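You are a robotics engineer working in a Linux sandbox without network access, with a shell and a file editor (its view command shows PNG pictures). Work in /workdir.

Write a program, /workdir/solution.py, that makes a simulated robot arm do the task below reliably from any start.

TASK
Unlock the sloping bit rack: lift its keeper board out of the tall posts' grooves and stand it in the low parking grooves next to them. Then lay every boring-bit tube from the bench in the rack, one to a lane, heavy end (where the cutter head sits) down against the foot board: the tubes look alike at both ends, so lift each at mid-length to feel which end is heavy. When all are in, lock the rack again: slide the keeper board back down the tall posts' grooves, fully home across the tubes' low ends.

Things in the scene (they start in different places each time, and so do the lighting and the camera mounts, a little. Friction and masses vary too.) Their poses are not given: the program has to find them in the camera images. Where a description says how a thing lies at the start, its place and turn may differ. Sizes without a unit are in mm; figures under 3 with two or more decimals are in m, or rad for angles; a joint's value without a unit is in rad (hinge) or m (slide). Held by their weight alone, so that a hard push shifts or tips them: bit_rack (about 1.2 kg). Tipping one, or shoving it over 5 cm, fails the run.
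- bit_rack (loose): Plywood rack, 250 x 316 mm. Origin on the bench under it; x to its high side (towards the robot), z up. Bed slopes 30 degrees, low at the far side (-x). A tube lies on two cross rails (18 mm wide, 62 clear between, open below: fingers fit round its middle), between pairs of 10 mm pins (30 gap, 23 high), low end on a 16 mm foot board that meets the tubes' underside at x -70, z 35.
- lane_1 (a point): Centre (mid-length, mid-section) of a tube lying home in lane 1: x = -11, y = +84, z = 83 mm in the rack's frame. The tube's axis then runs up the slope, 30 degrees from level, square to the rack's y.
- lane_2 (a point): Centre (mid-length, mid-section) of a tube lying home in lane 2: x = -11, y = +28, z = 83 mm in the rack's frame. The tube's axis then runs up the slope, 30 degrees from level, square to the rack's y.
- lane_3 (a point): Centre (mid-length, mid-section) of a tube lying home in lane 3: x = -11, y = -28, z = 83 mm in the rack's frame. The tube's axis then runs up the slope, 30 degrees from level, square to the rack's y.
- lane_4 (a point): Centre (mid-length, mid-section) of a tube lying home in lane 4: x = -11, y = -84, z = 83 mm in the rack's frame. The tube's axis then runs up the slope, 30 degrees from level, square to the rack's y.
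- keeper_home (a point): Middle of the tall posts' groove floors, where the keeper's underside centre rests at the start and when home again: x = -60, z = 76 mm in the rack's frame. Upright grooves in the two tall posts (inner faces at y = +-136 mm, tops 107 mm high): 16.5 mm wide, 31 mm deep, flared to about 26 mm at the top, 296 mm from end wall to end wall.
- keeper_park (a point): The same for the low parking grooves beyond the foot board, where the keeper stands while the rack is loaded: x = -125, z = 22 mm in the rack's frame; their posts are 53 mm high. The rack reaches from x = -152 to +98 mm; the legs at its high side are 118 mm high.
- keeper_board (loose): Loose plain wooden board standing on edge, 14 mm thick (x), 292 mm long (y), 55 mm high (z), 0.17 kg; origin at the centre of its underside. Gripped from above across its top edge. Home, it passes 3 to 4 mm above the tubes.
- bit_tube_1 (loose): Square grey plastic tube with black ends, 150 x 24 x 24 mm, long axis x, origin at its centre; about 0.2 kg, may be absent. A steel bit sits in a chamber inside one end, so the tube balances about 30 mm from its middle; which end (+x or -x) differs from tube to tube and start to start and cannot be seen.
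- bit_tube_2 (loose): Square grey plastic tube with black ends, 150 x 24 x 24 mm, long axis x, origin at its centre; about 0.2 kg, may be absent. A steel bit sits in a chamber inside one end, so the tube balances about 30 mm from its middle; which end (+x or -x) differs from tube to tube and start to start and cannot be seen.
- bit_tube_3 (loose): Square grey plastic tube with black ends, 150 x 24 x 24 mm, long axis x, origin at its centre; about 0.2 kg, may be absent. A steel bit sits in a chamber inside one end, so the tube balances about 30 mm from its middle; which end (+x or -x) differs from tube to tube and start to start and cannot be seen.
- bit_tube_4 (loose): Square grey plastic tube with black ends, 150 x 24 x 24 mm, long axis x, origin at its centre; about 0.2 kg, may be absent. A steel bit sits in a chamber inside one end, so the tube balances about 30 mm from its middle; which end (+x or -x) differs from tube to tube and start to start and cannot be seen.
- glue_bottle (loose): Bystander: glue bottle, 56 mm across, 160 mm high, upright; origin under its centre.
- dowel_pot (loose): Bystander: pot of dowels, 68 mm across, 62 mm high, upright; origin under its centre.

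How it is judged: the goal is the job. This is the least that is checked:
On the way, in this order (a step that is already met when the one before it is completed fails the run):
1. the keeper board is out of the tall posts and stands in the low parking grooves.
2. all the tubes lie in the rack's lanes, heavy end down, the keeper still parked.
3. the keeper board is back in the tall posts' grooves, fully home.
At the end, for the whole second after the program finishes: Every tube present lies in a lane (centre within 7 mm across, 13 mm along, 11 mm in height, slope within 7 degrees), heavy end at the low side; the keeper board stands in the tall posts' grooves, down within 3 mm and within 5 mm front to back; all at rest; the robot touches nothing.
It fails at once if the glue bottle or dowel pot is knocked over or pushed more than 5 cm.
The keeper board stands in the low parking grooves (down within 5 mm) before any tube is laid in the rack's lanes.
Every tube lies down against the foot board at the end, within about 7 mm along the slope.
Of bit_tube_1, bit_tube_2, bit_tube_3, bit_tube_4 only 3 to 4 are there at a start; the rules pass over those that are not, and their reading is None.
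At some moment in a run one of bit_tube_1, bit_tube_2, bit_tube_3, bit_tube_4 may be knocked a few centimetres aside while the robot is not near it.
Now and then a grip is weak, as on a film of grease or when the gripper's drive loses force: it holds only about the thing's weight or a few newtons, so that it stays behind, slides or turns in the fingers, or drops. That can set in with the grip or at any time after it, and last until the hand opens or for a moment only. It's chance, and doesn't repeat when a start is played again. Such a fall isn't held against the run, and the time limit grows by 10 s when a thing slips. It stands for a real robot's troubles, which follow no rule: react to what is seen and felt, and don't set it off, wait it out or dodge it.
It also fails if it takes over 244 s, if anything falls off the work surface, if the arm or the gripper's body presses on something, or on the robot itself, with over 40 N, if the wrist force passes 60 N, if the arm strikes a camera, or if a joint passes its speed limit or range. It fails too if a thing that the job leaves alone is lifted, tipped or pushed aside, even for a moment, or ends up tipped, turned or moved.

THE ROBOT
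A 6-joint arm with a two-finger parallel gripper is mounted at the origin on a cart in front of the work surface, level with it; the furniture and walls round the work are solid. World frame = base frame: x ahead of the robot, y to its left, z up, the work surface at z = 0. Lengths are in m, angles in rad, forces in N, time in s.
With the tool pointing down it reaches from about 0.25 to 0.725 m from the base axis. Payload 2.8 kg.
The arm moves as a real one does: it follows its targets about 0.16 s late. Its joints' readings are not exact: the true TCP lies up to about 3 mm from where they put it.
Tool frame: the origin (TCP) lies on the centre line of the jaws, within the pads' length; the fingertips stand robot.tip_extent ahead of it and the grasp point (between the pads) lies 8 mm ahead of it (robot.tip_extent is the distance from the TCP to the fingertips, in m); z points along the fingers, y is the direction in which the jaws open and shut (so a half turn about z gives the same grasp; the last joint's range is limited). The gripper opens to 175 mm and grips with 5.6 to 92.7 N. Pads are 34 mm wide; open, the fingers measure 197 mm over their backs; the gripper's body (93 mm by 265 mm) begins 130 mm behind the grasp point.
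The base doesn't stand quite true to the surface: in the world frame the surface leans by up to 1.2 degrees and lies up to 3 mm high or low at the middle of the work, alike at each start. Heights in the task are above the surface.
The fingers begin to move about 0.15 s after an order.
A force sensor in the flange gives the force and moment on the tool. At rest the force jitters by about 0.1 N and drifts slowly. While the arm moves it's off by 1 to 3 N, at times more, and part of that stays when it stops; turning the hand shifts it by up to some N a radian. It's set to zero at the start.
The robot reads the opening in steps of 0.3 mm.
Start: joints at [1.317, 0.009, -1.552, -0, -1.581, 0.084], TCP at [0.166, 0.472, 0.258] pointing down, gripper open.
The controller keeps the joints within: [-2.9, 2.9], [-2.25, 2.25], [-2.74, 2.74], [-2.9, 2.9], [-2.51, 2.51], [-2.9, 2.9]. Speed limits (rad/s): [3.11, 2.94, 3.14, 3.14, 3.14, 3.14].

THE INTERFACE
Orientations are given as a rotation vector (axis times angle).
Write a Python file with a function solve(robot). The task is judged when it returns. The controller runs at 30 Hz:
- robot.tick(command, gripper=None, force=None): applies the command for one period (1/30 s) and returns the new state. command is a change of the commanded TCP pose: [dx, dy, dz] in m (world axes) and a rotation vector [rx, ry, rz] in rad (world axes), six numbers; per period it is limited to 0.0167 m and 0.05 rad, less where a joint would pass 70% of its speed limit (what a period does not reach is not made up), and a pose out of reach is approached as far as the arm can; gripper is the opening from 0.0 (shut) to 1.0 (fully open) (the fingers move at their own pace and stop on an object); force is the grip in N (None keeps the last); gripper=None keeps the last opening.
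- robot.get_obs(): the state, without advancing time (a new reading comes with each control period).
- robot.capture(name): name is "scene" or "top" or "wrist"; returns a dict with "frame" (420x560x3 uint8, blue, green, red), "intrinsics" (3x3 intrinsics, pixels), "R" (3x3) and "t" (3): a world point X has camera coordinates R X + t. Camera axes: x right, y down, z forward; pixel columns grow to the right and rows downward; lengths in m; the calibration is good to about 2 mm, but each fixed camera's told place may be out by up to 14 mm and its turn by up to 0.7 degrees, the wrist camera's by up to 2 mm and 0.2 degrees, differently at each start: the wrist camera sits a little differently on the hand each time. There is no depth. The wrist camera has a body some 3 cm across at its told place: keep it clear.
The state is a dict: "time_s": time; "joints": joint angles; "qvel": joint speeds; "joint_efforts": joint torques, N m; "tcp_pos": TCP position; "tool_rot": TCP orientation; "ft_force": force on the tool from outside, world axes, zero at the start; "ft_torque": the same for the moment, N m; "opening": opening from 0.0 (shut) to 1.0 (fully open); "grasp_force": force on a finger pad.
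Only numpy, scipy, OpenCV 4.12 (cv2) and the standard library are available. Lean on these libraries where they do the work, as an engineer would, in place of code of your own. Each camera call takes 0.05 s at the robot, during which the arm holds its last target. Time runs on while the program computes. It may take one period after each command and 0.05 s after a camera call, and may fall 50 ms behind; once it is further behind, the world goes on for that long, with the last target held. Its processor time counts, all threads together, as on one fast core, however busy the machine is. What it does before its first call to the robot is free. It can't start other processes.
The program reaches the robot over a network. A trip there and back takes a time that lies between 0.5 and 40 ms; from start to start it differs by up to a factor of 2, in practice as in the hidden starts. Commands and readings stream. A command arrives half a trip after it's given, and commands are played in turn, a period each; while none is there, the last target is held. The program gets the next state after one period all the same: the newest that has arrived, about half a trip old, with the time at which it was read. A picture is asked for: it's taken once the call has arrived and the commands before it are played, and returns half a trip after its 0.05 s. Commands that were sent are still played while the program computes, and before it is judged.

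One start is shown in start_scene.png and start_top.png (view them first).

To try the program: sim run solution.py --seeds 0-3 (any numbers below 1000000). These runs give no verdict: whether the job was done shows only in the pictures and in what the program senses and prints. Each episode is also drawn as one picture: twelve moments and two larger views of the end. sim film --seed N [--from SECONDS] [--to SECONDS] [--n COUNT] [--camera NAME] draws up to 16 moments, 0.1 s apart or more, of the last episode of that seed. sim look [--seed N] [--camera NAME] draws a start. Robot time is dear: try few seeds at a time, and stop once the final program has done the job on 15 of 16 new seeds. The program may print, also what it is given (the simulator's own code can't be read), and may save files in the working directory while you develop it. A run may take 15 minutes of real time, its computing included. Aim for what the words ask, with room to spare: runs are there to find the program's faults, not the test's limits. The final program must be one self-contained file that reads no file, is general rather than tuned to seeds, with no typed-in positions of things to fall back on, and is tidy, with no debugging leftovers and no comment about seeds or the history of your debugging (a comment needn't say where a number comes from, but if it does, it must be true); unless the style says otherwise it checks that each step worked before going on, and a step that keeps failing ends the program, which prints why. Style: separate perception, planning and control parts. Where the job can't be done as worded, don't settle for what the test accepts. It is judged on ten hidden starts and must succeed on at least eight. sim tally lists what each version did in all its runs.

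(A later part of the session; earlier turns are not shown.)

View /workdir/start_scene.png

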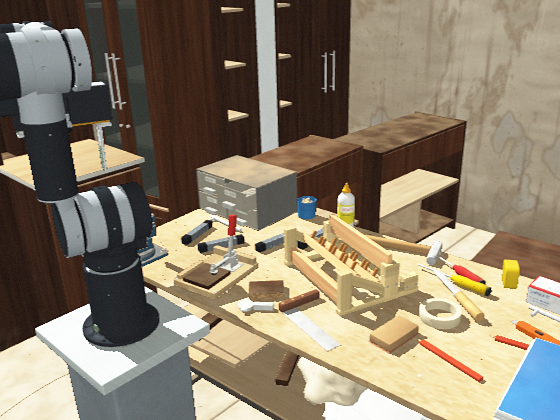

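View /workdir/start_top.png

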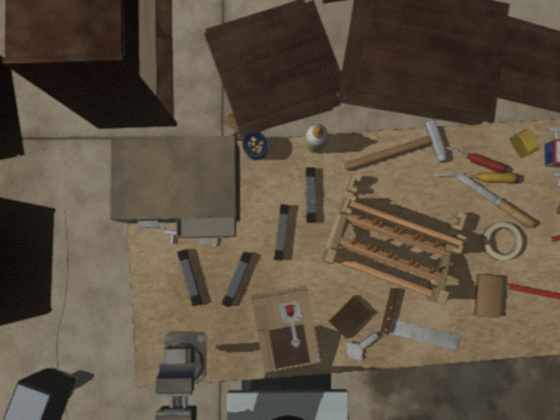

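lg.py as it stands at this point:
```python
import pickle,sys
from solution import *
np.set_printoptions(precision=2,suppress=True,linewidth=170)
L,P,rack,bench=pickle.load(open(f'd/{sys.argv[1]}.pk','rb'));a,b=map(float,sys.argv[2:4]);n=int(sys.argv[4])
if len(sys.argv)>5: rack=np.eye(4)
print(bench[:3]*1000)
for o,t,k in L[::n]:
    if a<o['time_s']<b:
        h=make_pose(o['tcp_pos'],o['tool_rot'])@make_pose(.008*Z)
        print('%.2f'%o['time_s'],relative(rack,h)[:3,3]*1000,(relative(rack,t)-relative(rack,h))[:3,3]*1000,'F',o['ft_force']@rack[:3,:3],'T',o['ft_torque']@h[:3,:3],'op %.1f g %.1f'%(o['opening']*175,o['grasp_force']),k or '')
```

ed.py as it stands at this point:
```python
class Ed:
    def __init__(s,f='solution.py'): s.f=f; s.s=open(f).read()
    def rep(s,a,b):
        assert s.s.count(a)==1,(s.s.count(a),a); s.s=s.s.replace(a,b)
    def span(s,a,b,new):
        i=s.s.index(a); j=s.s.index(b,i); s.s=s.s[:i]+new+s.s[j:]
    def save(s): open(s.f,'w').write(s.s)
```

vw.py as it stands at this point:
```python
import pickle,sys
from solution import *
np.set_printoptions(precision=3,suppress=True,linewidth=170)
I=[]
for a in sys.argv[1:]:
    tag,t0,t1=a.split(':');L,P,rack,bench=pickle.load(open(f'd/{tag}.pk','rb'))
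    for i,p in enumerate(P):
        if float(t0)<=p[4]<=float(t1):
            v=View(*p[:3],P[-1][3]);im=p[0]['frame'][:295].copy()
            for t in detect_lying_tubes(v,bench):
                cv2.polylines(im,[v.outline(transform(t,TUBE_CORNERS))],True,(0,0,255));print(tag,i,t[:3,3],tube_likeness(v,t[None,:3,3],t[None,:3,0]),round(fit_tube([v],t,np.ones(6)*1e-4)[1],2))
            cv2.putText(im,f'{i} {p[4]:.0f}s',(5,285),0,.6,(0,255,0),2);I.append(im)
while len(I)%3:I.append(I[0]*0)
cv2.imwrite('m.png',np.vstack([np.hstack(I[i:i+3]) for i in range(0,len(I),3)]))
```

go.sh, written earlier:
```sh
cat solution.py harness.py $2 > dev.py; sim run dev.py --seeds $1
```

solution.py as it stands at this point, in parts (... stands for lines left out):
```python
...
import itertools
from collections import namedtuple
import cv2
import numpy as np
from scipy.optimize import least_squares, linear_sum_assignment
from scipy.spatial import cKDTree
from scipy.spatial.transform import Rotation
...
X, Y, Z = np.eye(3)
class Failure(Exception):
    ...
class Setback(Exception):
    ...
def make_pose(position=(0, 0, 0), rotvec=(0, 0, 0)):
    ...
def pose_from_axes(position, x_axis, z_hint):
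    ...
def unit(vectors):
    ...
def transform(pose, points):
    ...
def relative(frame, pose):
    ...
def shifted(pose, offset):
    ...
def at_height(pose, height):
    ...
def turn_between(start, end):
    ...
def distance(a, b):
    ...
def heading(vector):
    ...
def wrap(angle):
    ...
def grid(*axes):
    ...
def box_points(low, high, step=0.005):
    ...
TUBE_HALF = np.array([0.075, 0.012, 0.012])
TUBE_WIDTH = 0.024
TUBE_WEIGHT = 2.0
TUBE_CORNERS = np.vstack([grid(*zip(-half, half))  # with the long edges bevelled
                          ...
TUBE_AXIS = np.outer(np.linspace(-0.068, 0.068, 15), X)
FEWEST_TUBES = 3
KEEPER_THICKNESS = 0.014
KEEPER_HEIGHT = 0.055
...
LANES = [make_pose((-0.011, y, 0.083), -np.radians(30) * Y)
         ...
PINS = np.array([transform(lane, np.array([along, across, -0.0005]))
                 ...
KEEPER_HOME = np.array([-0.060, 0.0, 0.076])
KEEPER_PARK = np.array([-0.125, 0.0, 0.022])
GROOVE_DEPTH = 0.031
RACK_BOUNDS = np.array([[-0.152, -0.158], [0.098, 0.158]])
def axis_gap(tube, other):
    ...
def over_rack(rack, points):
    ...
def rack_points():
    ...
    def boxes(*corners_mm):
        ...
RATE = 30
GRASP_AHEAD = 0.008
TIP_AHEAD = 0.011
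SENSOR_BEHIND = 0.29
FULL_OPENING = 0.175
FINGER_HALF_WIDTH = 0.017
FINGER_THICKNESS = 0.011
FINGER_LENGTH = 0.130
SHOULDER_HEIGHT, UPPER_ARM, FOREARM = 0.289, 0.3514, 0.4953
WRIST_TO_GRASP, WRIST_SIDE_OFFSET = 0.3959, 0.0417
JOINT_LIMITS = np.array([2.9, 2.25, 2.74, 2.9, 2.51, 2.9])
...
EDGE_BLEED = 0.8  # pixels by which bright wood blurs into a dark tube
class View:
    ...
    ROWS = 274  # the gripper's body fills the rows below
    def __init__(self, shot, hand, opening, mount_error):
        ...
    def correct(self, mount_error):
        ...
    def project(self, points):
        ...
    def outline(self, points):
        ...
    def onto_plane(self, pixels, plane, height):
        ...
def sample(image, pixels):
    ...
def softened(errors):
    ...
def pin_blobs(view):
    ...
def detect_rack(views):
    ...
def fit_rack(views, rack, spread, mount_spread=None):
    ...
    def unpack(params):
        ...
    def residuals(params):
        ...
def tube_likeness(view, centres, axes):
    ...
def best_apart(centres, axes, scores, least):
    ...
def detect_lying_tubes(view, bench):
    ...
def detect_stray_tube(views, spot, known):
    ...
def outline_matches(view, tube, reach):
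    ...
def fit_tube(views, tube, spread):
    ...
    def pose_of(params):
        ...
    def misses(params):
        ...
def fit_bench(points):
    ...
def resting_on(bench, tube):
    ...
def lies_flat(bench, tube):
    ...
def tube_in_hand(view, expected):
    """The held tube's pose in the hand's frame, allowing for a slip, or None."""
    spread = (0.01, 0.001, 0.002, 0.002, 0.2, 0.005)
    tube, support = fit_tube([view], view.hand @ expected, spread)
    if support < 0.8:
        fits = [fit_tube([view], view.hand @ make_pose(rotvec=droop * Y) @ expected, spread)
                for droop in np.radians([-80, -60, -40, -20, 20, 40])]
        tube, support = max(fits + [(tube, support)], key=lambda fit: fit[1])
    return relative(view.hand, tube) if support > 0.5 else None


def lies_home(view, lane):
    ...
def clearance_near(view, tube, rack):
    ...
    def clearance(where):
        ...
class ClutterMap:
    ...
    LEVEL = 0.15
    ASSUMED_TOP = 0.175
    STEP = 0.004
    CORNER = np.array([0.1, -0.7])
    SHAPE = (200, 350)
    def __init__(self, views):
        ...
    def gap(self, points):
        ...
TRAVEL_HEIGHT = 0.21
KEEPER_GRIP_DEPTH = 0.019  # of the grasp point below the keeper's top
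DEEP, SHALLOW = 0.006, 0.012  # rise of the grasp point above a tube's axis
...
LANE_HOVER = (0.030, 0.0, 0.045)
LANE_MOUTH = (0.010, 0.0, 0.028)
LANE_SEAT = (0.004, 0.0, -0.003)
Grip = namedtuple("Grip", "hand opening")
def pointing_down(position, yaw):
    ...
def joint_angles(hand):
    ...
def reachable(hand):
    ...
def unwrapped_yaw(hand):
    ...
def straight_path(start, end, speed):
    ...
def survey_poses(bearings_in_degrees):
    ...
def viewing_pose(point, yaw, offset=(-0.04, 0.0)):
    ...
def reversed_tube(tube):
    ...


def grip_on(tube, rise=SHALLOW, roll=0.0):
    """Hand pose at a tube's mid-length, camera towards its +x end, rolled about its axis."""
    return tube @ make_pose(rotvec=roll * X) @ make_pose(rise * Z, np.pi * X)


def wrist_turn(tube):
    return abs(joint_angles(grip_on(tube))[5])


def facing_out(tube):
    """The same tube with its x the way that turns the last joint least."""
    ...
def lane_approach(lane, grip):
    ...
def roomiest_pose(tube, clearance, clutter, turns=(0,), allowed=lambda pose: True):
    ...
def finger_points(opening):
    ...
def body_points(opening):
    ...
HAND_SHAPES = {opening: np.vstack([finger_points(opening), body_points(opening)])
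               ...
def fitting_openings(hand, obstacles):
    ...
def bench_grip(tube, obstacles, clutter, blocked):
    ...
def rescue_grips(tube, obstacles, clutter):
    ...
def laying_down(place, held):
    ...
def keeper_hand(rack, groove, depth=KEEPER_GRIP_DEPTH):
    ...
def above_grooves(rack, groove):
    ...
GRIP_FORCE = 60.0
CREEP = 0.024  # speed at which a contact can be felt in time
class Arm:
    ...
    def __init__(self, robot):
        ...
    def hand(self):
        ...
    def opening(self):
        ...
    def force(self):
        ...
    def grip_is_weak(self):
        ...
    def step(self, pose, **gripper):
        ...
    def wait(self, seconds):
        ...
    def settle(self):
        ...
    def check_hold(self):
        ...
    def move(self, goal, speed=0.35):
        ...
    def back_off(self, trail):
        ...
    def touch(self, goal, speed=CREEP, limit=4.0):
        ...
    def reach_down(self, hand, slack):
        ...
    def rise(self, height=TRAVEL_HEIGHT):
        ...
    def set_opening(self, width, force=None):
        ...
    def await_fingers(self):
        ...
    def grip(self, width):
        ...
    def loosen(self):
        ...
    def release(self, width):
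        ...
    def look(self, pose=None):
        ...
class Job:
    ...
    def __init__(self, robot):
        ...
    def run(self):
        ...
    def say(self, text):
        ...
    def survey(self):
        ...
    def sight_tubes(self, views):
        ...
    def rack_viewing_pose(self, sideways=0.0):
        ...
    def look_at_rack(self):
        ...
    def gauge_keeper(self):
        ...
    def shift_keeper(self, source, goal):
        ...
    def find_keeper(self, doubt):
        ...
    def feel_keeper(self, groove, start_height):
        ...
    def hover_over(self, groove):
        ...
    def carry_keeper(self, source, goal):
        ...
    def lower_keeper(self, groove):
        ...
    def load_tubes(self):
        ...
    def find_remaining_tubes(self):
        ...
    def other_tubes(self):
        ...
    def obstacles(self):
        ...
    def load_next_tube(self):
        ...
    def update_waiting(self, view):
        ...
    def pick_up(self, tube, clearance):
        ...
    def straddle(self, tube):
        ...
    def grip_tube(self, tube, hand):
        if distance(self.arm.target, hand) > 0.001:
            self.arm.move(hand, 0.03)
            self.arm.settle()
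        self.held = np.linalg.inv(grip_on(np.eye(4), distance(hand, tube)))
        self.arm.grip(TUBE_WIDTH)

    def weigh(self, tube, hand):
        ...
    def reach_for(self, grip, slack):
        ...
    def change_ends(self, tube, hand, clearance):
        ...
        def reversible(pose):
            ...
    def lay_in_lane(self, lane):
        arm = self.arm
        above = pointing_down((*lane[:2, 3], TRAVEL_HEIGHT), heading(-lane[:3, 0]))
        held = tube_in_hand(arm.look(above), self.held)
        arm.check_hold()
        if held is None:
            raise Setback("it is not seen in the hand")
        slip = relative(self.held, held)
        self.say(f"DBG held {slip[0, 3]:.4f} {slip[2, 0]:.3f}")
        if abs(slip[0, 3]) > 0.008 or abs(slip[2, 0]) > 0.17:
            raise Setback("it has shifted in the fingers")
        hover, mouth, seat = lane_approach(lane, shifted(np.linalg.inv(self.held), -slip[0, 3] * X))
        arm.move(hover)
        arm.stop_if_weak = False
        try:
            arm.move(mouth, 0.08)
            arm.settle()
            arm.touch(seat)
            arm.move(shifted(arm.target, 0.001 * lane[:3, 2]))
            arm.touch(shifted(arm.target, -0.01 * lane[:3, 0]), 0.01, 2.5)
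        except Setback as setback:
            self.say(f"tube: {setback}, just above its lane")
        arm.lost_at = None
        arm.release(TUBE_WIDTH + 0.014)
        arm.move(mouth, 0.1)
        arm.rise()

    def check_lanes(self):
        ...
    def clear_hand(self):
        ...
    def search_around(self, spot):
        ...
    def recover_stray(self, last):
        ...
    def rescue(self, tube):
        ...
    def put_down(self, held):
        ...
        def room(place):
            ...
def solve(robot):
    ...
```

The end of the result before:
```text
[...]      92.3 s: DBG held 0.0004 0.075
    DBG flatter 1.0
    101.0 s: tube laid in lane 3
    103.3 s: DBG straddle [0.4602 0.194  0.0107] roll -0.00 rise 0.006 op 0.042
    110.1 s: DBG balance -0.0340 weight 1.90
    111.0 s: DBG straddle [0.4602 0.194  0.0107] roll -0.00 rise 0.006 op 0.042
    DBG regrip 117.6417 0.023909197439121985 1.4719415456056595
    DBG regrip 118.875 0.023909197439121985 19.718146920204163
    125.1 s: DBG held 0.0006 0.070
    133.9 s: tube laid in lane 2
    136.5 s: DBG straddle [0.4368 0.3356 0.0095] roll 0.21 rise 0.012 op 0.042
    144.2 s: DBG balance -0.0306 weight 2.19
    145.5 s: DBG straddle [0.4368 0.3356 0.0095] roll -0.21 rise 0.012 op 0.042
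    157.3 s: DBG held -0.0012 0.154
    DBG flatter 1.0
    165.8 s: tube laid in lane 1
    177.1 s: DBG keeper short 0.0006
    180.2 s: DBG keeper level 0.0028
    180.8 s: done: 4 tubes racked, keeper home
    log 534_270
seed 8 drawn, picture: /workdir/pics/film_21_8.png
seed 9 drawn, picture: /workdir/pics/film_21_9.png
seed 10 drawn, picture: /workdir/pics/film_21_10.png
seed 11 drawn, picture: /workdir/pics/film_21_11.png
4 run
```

```bash
cd /workdir; python3 lg.py 534_270 160.3 162 4 | cut -c1-110; python3 - <<'E'
from ed import Ed
e=Ed();e.rep('abs(slip[2, 0]) > 0.17','not -0.16 < slip[2, 0] < 0.3');e.save()
E
cat > inj1.py <<'E'
_st={'n':0,'mode':None,'t':0}
def _inject(s,k):
    j=s.job;a=j.arm;t=a.state['time_s'];h=a.hand
    if _st['mode']:
        m=_st['mode']
        if k.get('gripper'): _st['mode']=None; return k
        if m=='drop' and t>_st['t']+.45: _st['mode']=None; return dict(gripper=0.,force=60.)
        return k
    if a.held_width==TUBE_WIDTH and _st['n']==len(j.filled) and _st['n']<len(_PLAN):
        m,c=_PLAN[_st['n']]
        if c(h,relative(j.rack,h)):
            _st.update(n=_st['n']+1,mode=m,t=t);print('INJECT',m,t,h[:3,3])
            return dict(gripper=.028/.175) if m=='drop' else dict(gripper=0.,force=5.6)
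    return k
E
cp inj1.py inj2.py
echo "_PLAN=[('weak',lambda h,r:h[2,3]>.12),('drop',lambda h,r:h[2,3]>.2 and h[1,3]<.08),('drop',lambda h,r:abs(r[1,3])<.1 and h[2,2]>-.97)]" >> inj1.py
echo "_PLAN=[('drop',lambda h,r:abs(r[1,3])<.1),('weak',lambda h,r:abs(r[1,3])<.12)]" >> inj2.py
sh go.sh 3 inj1.py | grep -v 'straddle\|keeper [ls]'; sh go.sh 8 inj2.py| grep -v 'straddle\|keeper [ls]'
```

```text
[[1000.      0.01   -2.83  529.68]
 [   0.01  999.97    8.06   44.45]
 [   2.83   -8.06  999.96    0.15]]
160.42 [-19.95  83.69 113.47] [ 1.08  0.31 -3.6 ] F [ 0.56 -1.42 -0.75] T [-0.02  1.22 -0.02] op 25.2 g 57.4 
160.55 [-18.87  83.71 110.46] [ 1.05  0.29 -3.61] F [-0.1  -1.42 -0.31] T [-0.25  1.22 -0.01] op 25.2 g 57.5 
160.68 [-17.84  83.96 107.6 ] [ 1.06  0.04 -3.78] F [-0.04  2.09  0.77] T [-0.98  1.16  0.07] op 25.2 g 57.4 
160.82 [-16.75  83.97 104.54] [ 1.01  0.03 -3.74] F [-0.06  2.81  0.85] T [-1.07  1.14  0.09] op 25.2 g 57.4 
160.95 [-15.7   83.98 101.46] [ 1.    0.02 -3.69] F [0.58 2.62 0.58] T [-1.1   1.14  0.09] op 25.2 g 57.4 
161.08 [-14.65  83.97  98.41] [ 1.    0.03 -3.67] F [-0.29  2.58 -0.02] T [-1.13  1.13  0.08] op 25.2 g 57.4 
161.22 [-13.73  83.96  95.71] [ 0.73  0.04 -2.83] F [-7.1   0.87 13.74] T [-0.86  0.81  0.05] op 25.2 g 57.6 
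161.35 [-13.81  83.98  95.89] [-0.5   0.02  0.78] F [0.67 2.4  1.53] T [-1.06  0.54  0.05] op 25.2 g 57.3 
161.48 [-15.26  83.99  97.44] [ 0.69  0.01 -0.25] F [ 0.46  1.81 -1.89] T [-0.97  1.31  0.08] op 25.2 g 57.2 
161.62 [-15.33  83.98  98.07] [ 0.45  0.02 -0.34] F [-0.12  1.99 -2.35] T [-1.01  1.45  0.08] op 25.2 g 57.3 
161.75 [-15.28  83.95  98.17] [ 0.4   0.05 -0.44] F [-0.54  2.82 -1.91] T [-1.21  1.56  0.11] op 25.2 g 57.3 
161.88 [-15.28  83.9   98.25] [-0.75  0.1  -1.2 ] F [ 0.21  3.42 -2.39] T [-1.47  1.41  0.1 ] op 25.2 g 57.2 
seed 3: ran (212.57 s, 1.03 s of it while the program computed)
  peaks (forces smoothed over 0.04 s; joint_speed as a share of its limit): {'wrist_N': 18.47, 'joint_speed': 0.45}
  printed:
     14.9 s: found the rack and 3 tubes
     31.3 s: keeper parked
     36.1 s: a tube has moved 24 mm
    DBG regrip 41.5417 0.023909197439121985 4.120241850614548
     44.7 s: DBG balance 0.0228 weight 2.05
    INJECT weak 47.275 [0.5367 0.0959 0.1282]
     47.4 s: tube: the grip has gone weak
     62.3 s: DBG balance 0.0254 weight 1.71
     66.9 s: DBG held 0.0024 0.478
     66.9 s: tube: it has shifted in the fingers
     82.7 s: DBG balance 0.0228 weight 1.96
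     87.3 s: DBG held 0.0024 0.473
     87.3 s: tube: it has shifted in the fingers
    103.1 s: DBG balance 0.0202 weight 2.25
    DBG regrip 104.5583 0.023909197439121985 4.238796159625053
    108.9 s: DBG held 0.0033 0.504
    108.9 s: tube: it has shifted in the fingers
    124.8 s: DBG balance 0.0239 weight 2.08
    129.3 s: DBG held 0.0024 0.477
    129.3 s: tube: it has shifted in the fingers
    145.2 s: DBG balance 0.0232 weight 2.11
    149.7 s: DBG held 0.0023 0.470
    149.7 s: tube: it has shifted in the fingers
    165.6 s: DBG balance 0.0187 weight 2.52
    170.2 s: DBG held 0.0023 0.474
    170.2 s: tube: it has shifted in the fingers
    186.0 s: DBG balance 0.0199 weight 2.33
    190.6 s: DBG held 0.0022 0.474
    190.6 s: tube: it has shifted in the fingers
    206.4 s: DBG balance 0.0235 weight 2.04
    211.0 s: DBG held 0.0025 0.474
    211.0 s: tube: it has shifted in the fingers
    211.0 s: stopped: loading the tubes keeps going wrong
    log 536_244
seed 3 drawn, picture: /workdir/pics/film_22_3.png
1 run
seed 8: ran (209.77 s, 3.7 s of it while the program computed)
  peaks (forces smoothed over 0.04 s; joint_speed as a share of its limit): {'wrist_N': 21.93, 'joint_speed': 0.5}
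  printed:
     14.9 s: found the rack and 3 tubes
     32.0 s: keeper parked
     43.7 s: DBG balance -0.0299 weight 2.21
    INJECT drop 58.225 [ 0.5702 -0.1729  0.2115]
     58.5 s: tube: the grip has gone weak
     59.0 s: tube: it slipped out of the fingers
     65.1 s: DBG rescue [ 0.8561 -0.0032  0.5168  0.0015  1.      0.0036 -0.5168 -0.0023  0.8561 -0.0124 -0.0871  0.082 ] [0.     0.     0.0034] 0.041999999999999996
     77.8 s: tube: it lay awkwardly and was moved to a free place
     87.2 s: DBG balance 0.0199 weight 2.19
     91.5 s: DBG held -0.0013 0.117
    100.4 s: tube laid in lane 4
    108.9 s: DBG balance 0.0224 weight 2.51
    INJECT weak 112.85 [ 0.5404 -0.1431  0.2131]
    113.0 s: tube: the grip has gone weak
    121.3 s: a tube has moved 43 mm
    128.8 s: DBG balance 0.0163 weight 2.79
    133.3 s: DBG held 0.0016 0.489
    133.3 s: tube: it has shifted in the fingers
    148.8 s: DBG balance 0.0289 weight 1.97
    153.3 s: DBG held -0.0019 0.118
    162.1 s: tube laid in lane 3
    171.1 s: DBG balance 0.0231 weight 2.17
    176.2 s: DBG held -0.0002 0.048
    185.2 s: tube laid in lane 2
    208.3 s: done: 3 tubes racked, keeper home
    log 531_265
seed 8 drawn, picture: /workdir/pics/film_23_8.png
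1 run
```

```bash
cd /workdir; cat > off4.py <<'E'
import pickle,glob
from solution import *
np.set_printoptions(precision=4,suppress=True,linewidth=170)
I=[]
for tag,t in(('536_244',66.8),('536_244',48.5),('531_265',133.2),('531_265',113.6),('531_265',153.2),('534_270',157.2)):
    L,P,rack,bench=pickle.load(open(f'd/{tag}.pk','rb'));p=min(P,key=lambda p:abs(p[4]-t));v=View(*p[:4])
    for r in(.006,.012):
        ex=np.linalg.inv(grip_on(np.eye(4),r));f,s=fit_tube([v],v.hand@ex,(0.01, 0.001, 0.002, 0.002, 0.2, 0.005));h=tube_in_hand(v,ex);print(tag,p[2],relative(v.hand@ex,f)[[0,1,2,2],[3,3,3,0]],s,None if h is None else relative(ex,h)[2,0])
    im=cv2.resize(p[0]['frame'][110:290,180:340],None,fx=3.5,fy=3.5,interpolation=cv2.INTER_CUBIC)
    if h is not None:
      for u in outline_matches(v,v.hand@h,3)[2]: cv2.circle(im,tuple(((u-[180,110])*3.5+1.75).astype(int)),1,(0,0,255))
    I.append(im)
cv2.imwrite('m.png',np.vstack([np.hstack(I[:3]),np.hstack(I[3:])]))
E
python3 off4.py
```

View /workdir/m.png

```text
536_244 0.024680461872642046 [-0.001  -0.001   0.0001  0.076 ] 0.6923076923076923 0.4125402719768219
536_244 0.024680461872642046 [-0.0011 -0.0008  0.0002  0.1225] 0.6666666666666666 0.47769292106934486
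536_244 0.02519463816165542 [-0.0009 -0.001   0.0001  0.0603] 0.7037037037037037 0.2430646375942458
536_244 0.02519463816165542 [-0.001  -0.0008  0.0002  0.1002] 0.6785714285714286 0.459538848474916
531_265 0.02493755001714873 [-0.0022 -0.0009  0.0001  0.0647] 0.6923076923076923 0.4247878155632618
531_265 0.02493755001714873 [-0.0023 -0.0006  0.0002  0.0958] 0.6923076923076923 0.4888535166707085
531_265 0.023909197439121985 [-0.001   0.0001  0.      0.0075] 0.6666666666666666 0.8126341464614266
531_265 0.023909197439121985 [-0.0008  0.0002  0.      0.0086] 0.6785714285714286 0.8544113639007618
531_265 0.024680461872642046 [-0.0019 -0.0004  0.0003  0.1183] 0.9259259259259259 0.11826519235940568
531_265 0.024680461872642046 [-0.0018 -0.0002  0.0004  0.1604] 0.9259259259259259 0.16038580079180537
534_270 0.02519463816165542 [-0.0011 -0.0001  0.0002  0.0958] 1.0 0.09579033552364684
534_270 0.02519463816165542 [-0.0012  0.      0.0003  0.1543] 1.0 0.15429003489609242
```

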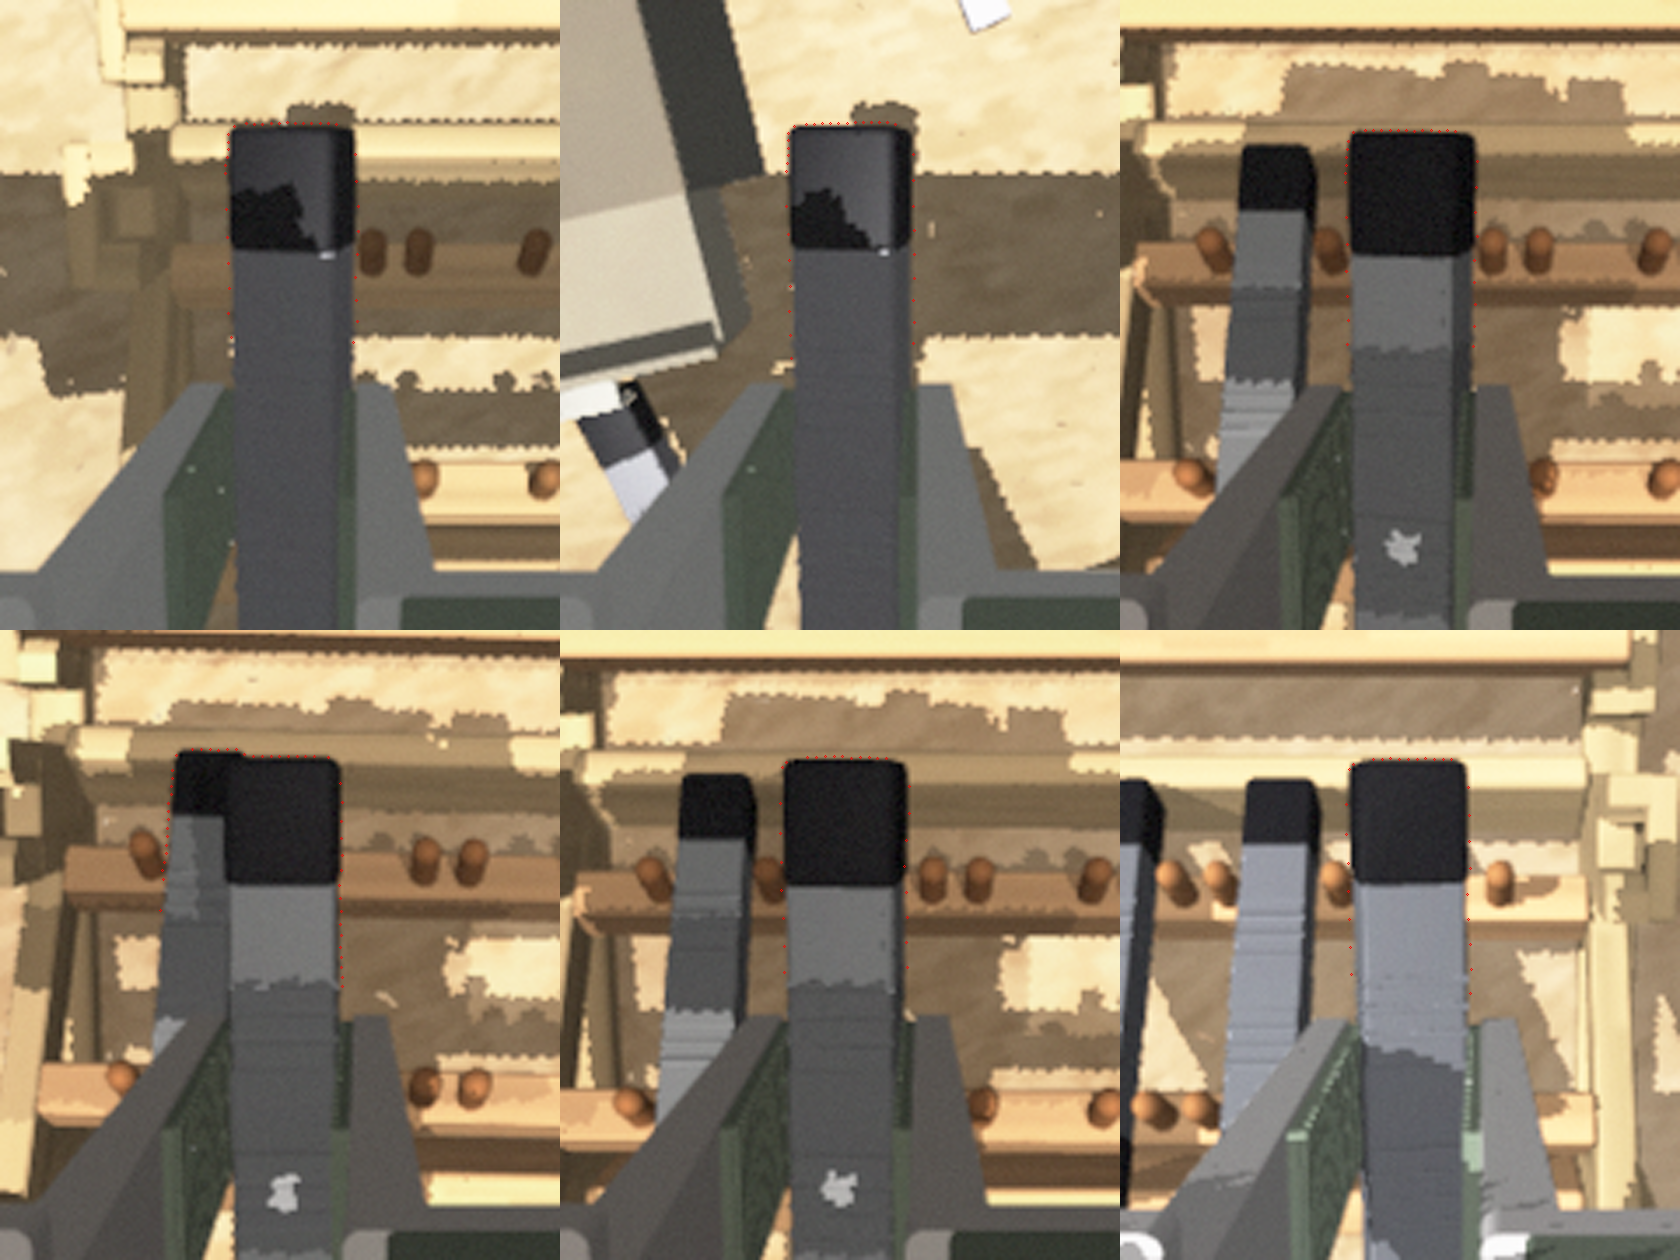

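```bash
cd /workdir; cat > e4.py <<'E'
from ed import Ed
e=Ed()
e.span('    spread = (0.01, 0.001, 0.002','    return relative(view.hand','''    spread = (0.01, 0.002, 0.002, 0.06, 0.2, 0.005)
    tube, support = fit_tube([view], view.hand @ expected, spread)
    if support < 0.6:
        fits = [fit_tube([view], view.hand @ make_pose(rotvec=-droop * Y) @ expected, spread)
                for droop in np.radians([20, 40, 60, 80])]
        tube, support = max(fits + [(tube, support)], key=lambda fit: fit[1])
''')
e.rep('''def wrist_turn(''','''def pose_in_jaws(tube, hand, opening):
    """A gripped tube's pose in the hand's frame.

    Friction may stop rolled jaws from squaring the tube; they then stand further apart.
    """
    rise, roll = distance(hand, tube), np.arcsin(relative(tube, hand)[1, 2])
    overlap = TUBE_HALF[2] + TIP_AHEAD - rise
    left = max(opening - TUBE_WIDTH, 0) / (0.65 * overlap)
    return np.linalg.inv(grip_on(np.eye(4), rise, np.clip(roll, -left, left)))


def wrist_turn(''')
e.rep('''        self.held = np.linalg.inv(grip_on(np.eye(4), distance(hand, tube)))
        self.arm.grip(TUBE_WIDTH)
''','''        self.arm.grip(TUBE_WIDTH)
        self.held = pose_in_jaws(tube, hand, self.arm.opening)
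''')
e.save()
E
python3 e4.py; sed -i '$d' inj1.py inj2.py
echo "_PLAN=[('drop',lambda h,r:h[2,3]>.15),('drop',lambda h,r:h[2,3]>.2 and h[1,3]<.03),('drop',lambda h,r:abs(r[1,3])<.1 and h[2,2]>-.97)]" >> inj1.py
echo "_PLAN=[('drop',lambda h,r:abs(r[1,3])<.17),('drop',lambda h,r:abs(r[1,3])<.14)]" >> inj2.py
sh go.sh 3 inj1.py | grep -v 'straddle\|keeper [ls]'; sh go.sh 5 inj2.py| grep -v 'straddle\|keeper [ls]'
```

```text
seed 3: ran (193.81 s, 2.33 s of it while the program computed)
  peaks (forces smoothed over 0.04 s; joint_speed as a share of its limit): {'wrist_N': 22.04, 'joint_speed': 0.48}
  printed:
     14.9 s: found the rack and 3 tubes
     31.4 s: keeper parked
     43.6 s: DBG balance 0.0256 weight 1.79
    INJECT drop 46.2667 [0.5375 0.0964 0.1588]
     46.5 s: tube: the grip has gone weak
     47.0 s: tube: it slipped out of the fingers
     48.4 s: a tube has moved 46 mm
     55.7 s: DBG balance 0.0265 weight 1.72
     60.1 s: DBG held -0.0007 -0.021
     69.2 s: tube laid in lane 4
     77.9 s: DBG balance 0.0229 weight 1.97
    INJECT drop 81.8 [0.4853 0.0281 0.2126]
     82.1 s: tube: the grip has gone weak
     82.6 s: tube: it slipped out of the fingers
     84.0 s: a tube has moved 99 mm
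    DBG regrip 89.1 0.023909197439121985 2.2950962372124195
     92.2 s: DBG balance 0.0260 weight 1.74
     96.5 s: DBG held 0.0001 0.025
    105.5 s: tube laid in lane 3
    116.4 s: DBG balance 0.0230 weight 2.22
    122.1 s: DBG held 0.0002 -0.016
    INJECT drop 123.1 [ 0.535  -0.2758  0.1834]
    123.4 s: tube: the grip has gone weak
    123.8 s: tube: it slipped out of the fingers
    131.3 s: DBG rescue [ 0.8546  0.0041  0.5192 -0.0034  1.     -0.0023 -0.5192  0.0002  0.8546 -0.0117  0.0254  0.0827] [-0.      0.      0.0035] 0.041999999999999996
    144.9 s: tube: it lay awkwardly and was moved to a free place
    154.7 s: DBG balance 0.0219 weight 1.94
    159.5 s: DBG held -0.0004 -0.008
    168.5 s: tube laid in lane 2
    DBG regrip 182.1583 0.013882759803361152 12.840832024812698
    192.4 s: done: 3 tubes racked, keeper home
    log 536_244
seed 3 drawn, picture: /workdir/pics/film_24_3.png
1 run
seed 5: ran (207.55 s, 3.67 s of it while the program computed)
  peaks (forces smoothed over 0.04 s; joint_speed as a share of its limit): {'wrist_N': 22.01, 'joint_speed': 0.53}
  printed:
     15.2 s: found the rack and 3 tubes
     32.0 s: keeper parked
     44.4 s: DBG balance -0.0323 weight 2.32
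    INJECT drop 56.0333 [ 0.5521 -0.1058  0.2104]
     56.3 s: tube: the grip has gone weak
     56.8 s: tube: it slipped out of the fingers
     72.4 s: DBG balance -0.0268 weight 2.44
     83.3 s: DBG held 0.0006 0.004
     92.3 s: tube laid in lane 4
    101.4 s: DBG balance 0.0119 weight 2.04
    101.4 s: tube: its balance could not be felt
    110.5 s: DBG balance 0.0185 weight 2.16
    INJECT drop 114.8 [ 0.513  -0.1268  0.2129]
    115.1 s: tube: the grip has gone weak
    115.6 s: tube: it slipped out of the fingers
    121.9 s: DBG rescue [ 0.6731  0.2866  0.6817 -0.1952  0.958  -0.2101 -0.7133  0.0084  0.7008 -0.0196 -0.0137  0.0932] [-0.     -0.0005  0.0029] 0.041999999999999996
    135.4 s: tube: it lay awkwardly and was moved to a free place
    145.2 s: DBG balance 0.0415 weight 1.85
    149.9 s: DBG held -0.0010 -0.050
    159.0 s: tube laid in lane 3
    168.2 s: DBG balance 0.0236 weight 2.21
    173.8 s: DBG held -0.0008 0.025
    182.9 s: tube laid in lane 2
    206.1 s: done: 3 tubes racked, keeper home
    log 519_273
seed 5 drawn, picture: /workdir/pics/film_25_5.png
1 run
```

```bash
cd /workdir; python3 vw.py 519_273:57:66 519_273:116:119 519_273:135:139 >/dev/null; sed -i 's/precision=2/precision=3/' lg.py; python3 lg.py 519_273 99.9 101.5 2 w; cat > off5.py <<'E'
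import pickle,glob
from solution import *
np.set_printoptions(precision=0,suppress=True,linewidth=170)
for tag in '519_273 536_244 531_265 542_227'.split():
    L=pickle.load(open(f'd/{tag}.pk','rb'))[0]
    T=np.array([Rotation.from_rotvec(o['tool_rot']).inv().apply(o['ft_torque'])[1] for o,_,_ in L])*1000
    for i,(o,_,k) in enumerate(L):
        if abs((k.get('gripper') or 0)*175-33)<.01:
            j=i+next(n for n in range(20) if L[i+n][0]['grasp_force']<1)
            print(tag,j-i,T[j-12:j+20].reshape(-1,2).mean(1)-T[j-6:j-1].mean())
E
python3 off5.py
```

View /workdir/m.png

```text
[[1000.       0.      -0.002  503.399]
 [   0.     999.945   10.489   80.481]
 [   0.002  -10.489  999.945   -0.345]]
99.97 [460.411 186.824  18.569] [1.365 0.517 2.079] F [ 3.681 -2.147 -1.826] T [0.014 0.219 0.157] op 23.9 g 59.9 
100.03 [460.676 186.956  19.285] [1.1   0.385 1.364] F [ 4.13  -2.084 -2.163] T [0.006 0.231 0.156] op 23.9 g 59.9 
100.10 [461.102 187.176  19.939] [0.674 0.165 0.71 ] F [ 4.128 -1.578 -1.739] T [0.04  0.217 0.151] op 23.9 g 59.9 
100.17 [461.414 187.337  20.399] [0.362 0.004 0.25 ] F [ 4.151 -2.302 -2.103] T [0.009 0.259 0.151] op 23.9 g 59.9 
100.23 [461.589 187.431  20.687] [ 0.187 -0.09  -0.039] F [ 4.06  -2.352 -1.915] T [0.003 0.234 0.143] op 23.9 g 59.9 
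100.30 [461.69  187.478  20.865] [ 0.085 -0.138 -0.217] F [ 3.914 -2.225 -2.33 ] T [-0.012  0.23   0.145] op 23.9 g 59.9 
100.37 [461.756 187.514  20.981] [ 0.02  -0.173 -0.333] F [ 3.878 -2.469 -2.572] T [-0.022  0.224  0.13 ] op 23.9 g 59.9 
100.43 [461.806 187.537  21.064] [-0.03  -0.196 -0.416] F [ 3.605 -2.512 -2.485] T [-0.023  0.227  0.131] op 23.9 g 59.9 
100.50 [461.845 187.556  21.126] [-0.069 -0.215 -0.478] F [ 3.752 -2.442 -2.232] T [-0.011  0.219  0.137] op 23.9 g 59.9 
100.57 [461.87  187.57   21.169] [-0.094 -0.23  -0.521] F [ 3.536 -2.154 -2.195] T [-0.01   0.215  0.134] op 23.9 g 59.9 
100.63 [461.885 187.583  21.197] [-0.109 -0.242 -0.548] F [ 3.54  -2.492 -2.256] T [-0.016  0.213  0.129] op 23.9 g 59.9 
100.70 [461.897 187.587  21.217] [-0.121 -0.246 -0.568] F [ 3.664 -2.397 -2.157] T [-0.012  0.211  0.134] op 23.9 g 59.9 
100.77 [461.94  187.602  21.262] [-0.164 -0.261 -0.613] F [ 3.565 -2.659  0.076] T [-0.049  0.287  0.127] op 25.5 g 0.0 
100.83 [462.098 187.685  21.427] [-0.322 -0.344 -0.779] F [ 3.476 -2.624 -0.129] T [-0.018  0.249  0.111] op 31.1 g 0.0 
100.90 [462.187 187.728  21.527] [-0.411 -0.387 -0.879] F [ 3.207 -2.378 -0.094] T [-0.031  0.254  0.11 ] op 32.7 g 0.0 
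100.97 [462.198 187.738  21.548] [-0.422 -0.397 -0.9  ] F [ 3.218 -2.714 -0.12 ] T [-0.047  0.252  0.118] op 32.9 g 0.0 
101.03 [462.196 187.732  21.542] [-0.42  -0.391 -0.894] F [ 3.378 -2.866 -0.34 ] T [-0.047  0.252  0.113] op 32.9 g 0.0 
101.10 [462.196 187.735  21.544] [-0.42  -0.394 -0.895] F [ 3.299 -2.611 -0.343] T [-0.053  0.245  0.11 ] op 32.9 g 0.0 
101.17 [462.197 187.736  21.544] [-0.421 -0.395 -0.896] F [ 3.311 -2.732 -0.219] T [-0.039  0.252  0.11 ] op 32.9 g 0.0 
101.23 [462.198 187.737  21.546] [-0.422 -0.396 -0.897] F [ 3.073 -2.798 -0.3  ] T [-0.042  0.25   0.116] op 32.9 g 0.0 
101.30 [462.196 187.736  21.545] [-0.421 -0.395 -0.896] F [ 3.481 -2.28  -0.208] T [-0.039  0.251  0.11 ] op 32.9 g 0.0 
101.37 [462.199 187.739  21.546] [-0.423 -0.398 -0.897] F [ 3.328 -2.448 -0.286] T [-0.047  0.251  0.115] op 32.9 g 0.0 
101.43 [462.198 187.736  21.546] [-0.422 -0.395 -0.897] F [ 3.238 -2.454 -0.001] T [-0.047  0.248  0.106] op 32.9 g 0.0 
519_273 5 [ 18.  13.   7.   5.  -5.   1. -73. -64. -72. -67. -69. -66. -64. -55. -59. -56.]
519_273 5 [  0.   4.  -2.  -4.   2.   3. -81. -75. -73. -73. -77. -75. -73. -70. -74. -75.]
519_273 5 [12. 13.  4.  1. -0. -1. 65. 38. 42. 34. 39. 36. 38. 36. 40. 39.]
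519_273 5 [ 2.  2.  5. -1. -3.  4. 74. 58. 51. 52. 56. 53. 46. 45. 47. 44.]
519_273 5 [-5.  3.  2. -4.  2.  3. 42. 77. 73. 76. 72. 78. 79. 85. 81. 89.]
519_273 5 [ 9.  6. -3.  7. -5. -5. 41. 55. 56. 56. 56. 56. 56. 53. 58. 55.]
536_244 5 [-5.  0.  4.  1. -1.  0. 69. 47. 46. 46. 43. 38. 46. 47. 47. 45.]
536_244 5 [-1.  1.  1.  1. -1. -5. 21. 41. 50. 44. 47. 43. 45. 43. 47. 46.]
536_244 5 [-2. -2.  3.  1. -2.  1. 64. 45. 43. 39. 39. 46. 40. 47. 41. 40.]
536_244 5 [ 2. -5. -6.  2. -1. -1. 71. 50. 47. 47. 43. 46. 44. 47. 39. 47.]
536_244 5 [-3. -1.  5.  1. -1. -0. 49. 46. 52. 45. 47. 51. 51. 50. 50. 46.]
536_244 5 [ 2.  8.  2. -3.  2.  4. 69. 53. 46. 44. 48. 41. 47. 48. 43. 44.]
531_265 5 [ -3.  -2.   2.  -0.  -1.   2. -45. -64. -64. -64. -66. -64. -67. -63. -63. -66.]
531_265 5 [-1. -2.  6.  1. -1.  3. 68. 53. 52. 48. 50. 46. 44. 46. 46. 41.]
531_265 5 [ 0.  4.  3. -2.  0.  1. 77. 60. 63. 52. 57. 58. 57. 56. 60. 58.]
531_265 5 [ 6.  6.  3.  3. -1. -3. 72. 54. 54. 54. 51. 52. 54. 48. 55. 51.]
531_265 5 [-2. -4.  1.  2.  0. -4. 77. 66. 60. 59. 57. 57. 62. 59. 59. 61.]
531_265 5 [ 5. -1. -1.  1.  1. -3. 61. 58. 57. 52. 52. 52. 52. 56. 56. 52.]
542_227 5 [ -4.   2.  -1.   3.  -0.  -3. -79. -69. -72. -72. -71. -76. -71. -73. -72. -76.]
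542_227 5 [ -0.  -2.   2.  -3.   1.   0. -66. -74. -74. -81. -72. -73. -75. -73. -73. -73.]
542_227 5 [ -2.   2.  -2.  -2.   1.  -1. -60. -67. -65. -67. -60. -66. -64. -63. -62. -60.]
542_227 5 [-1.  3. -0.  1.  0. -3. 82. 62. 59. 56. 57. 55. 55. 60. 56. 62.]
```

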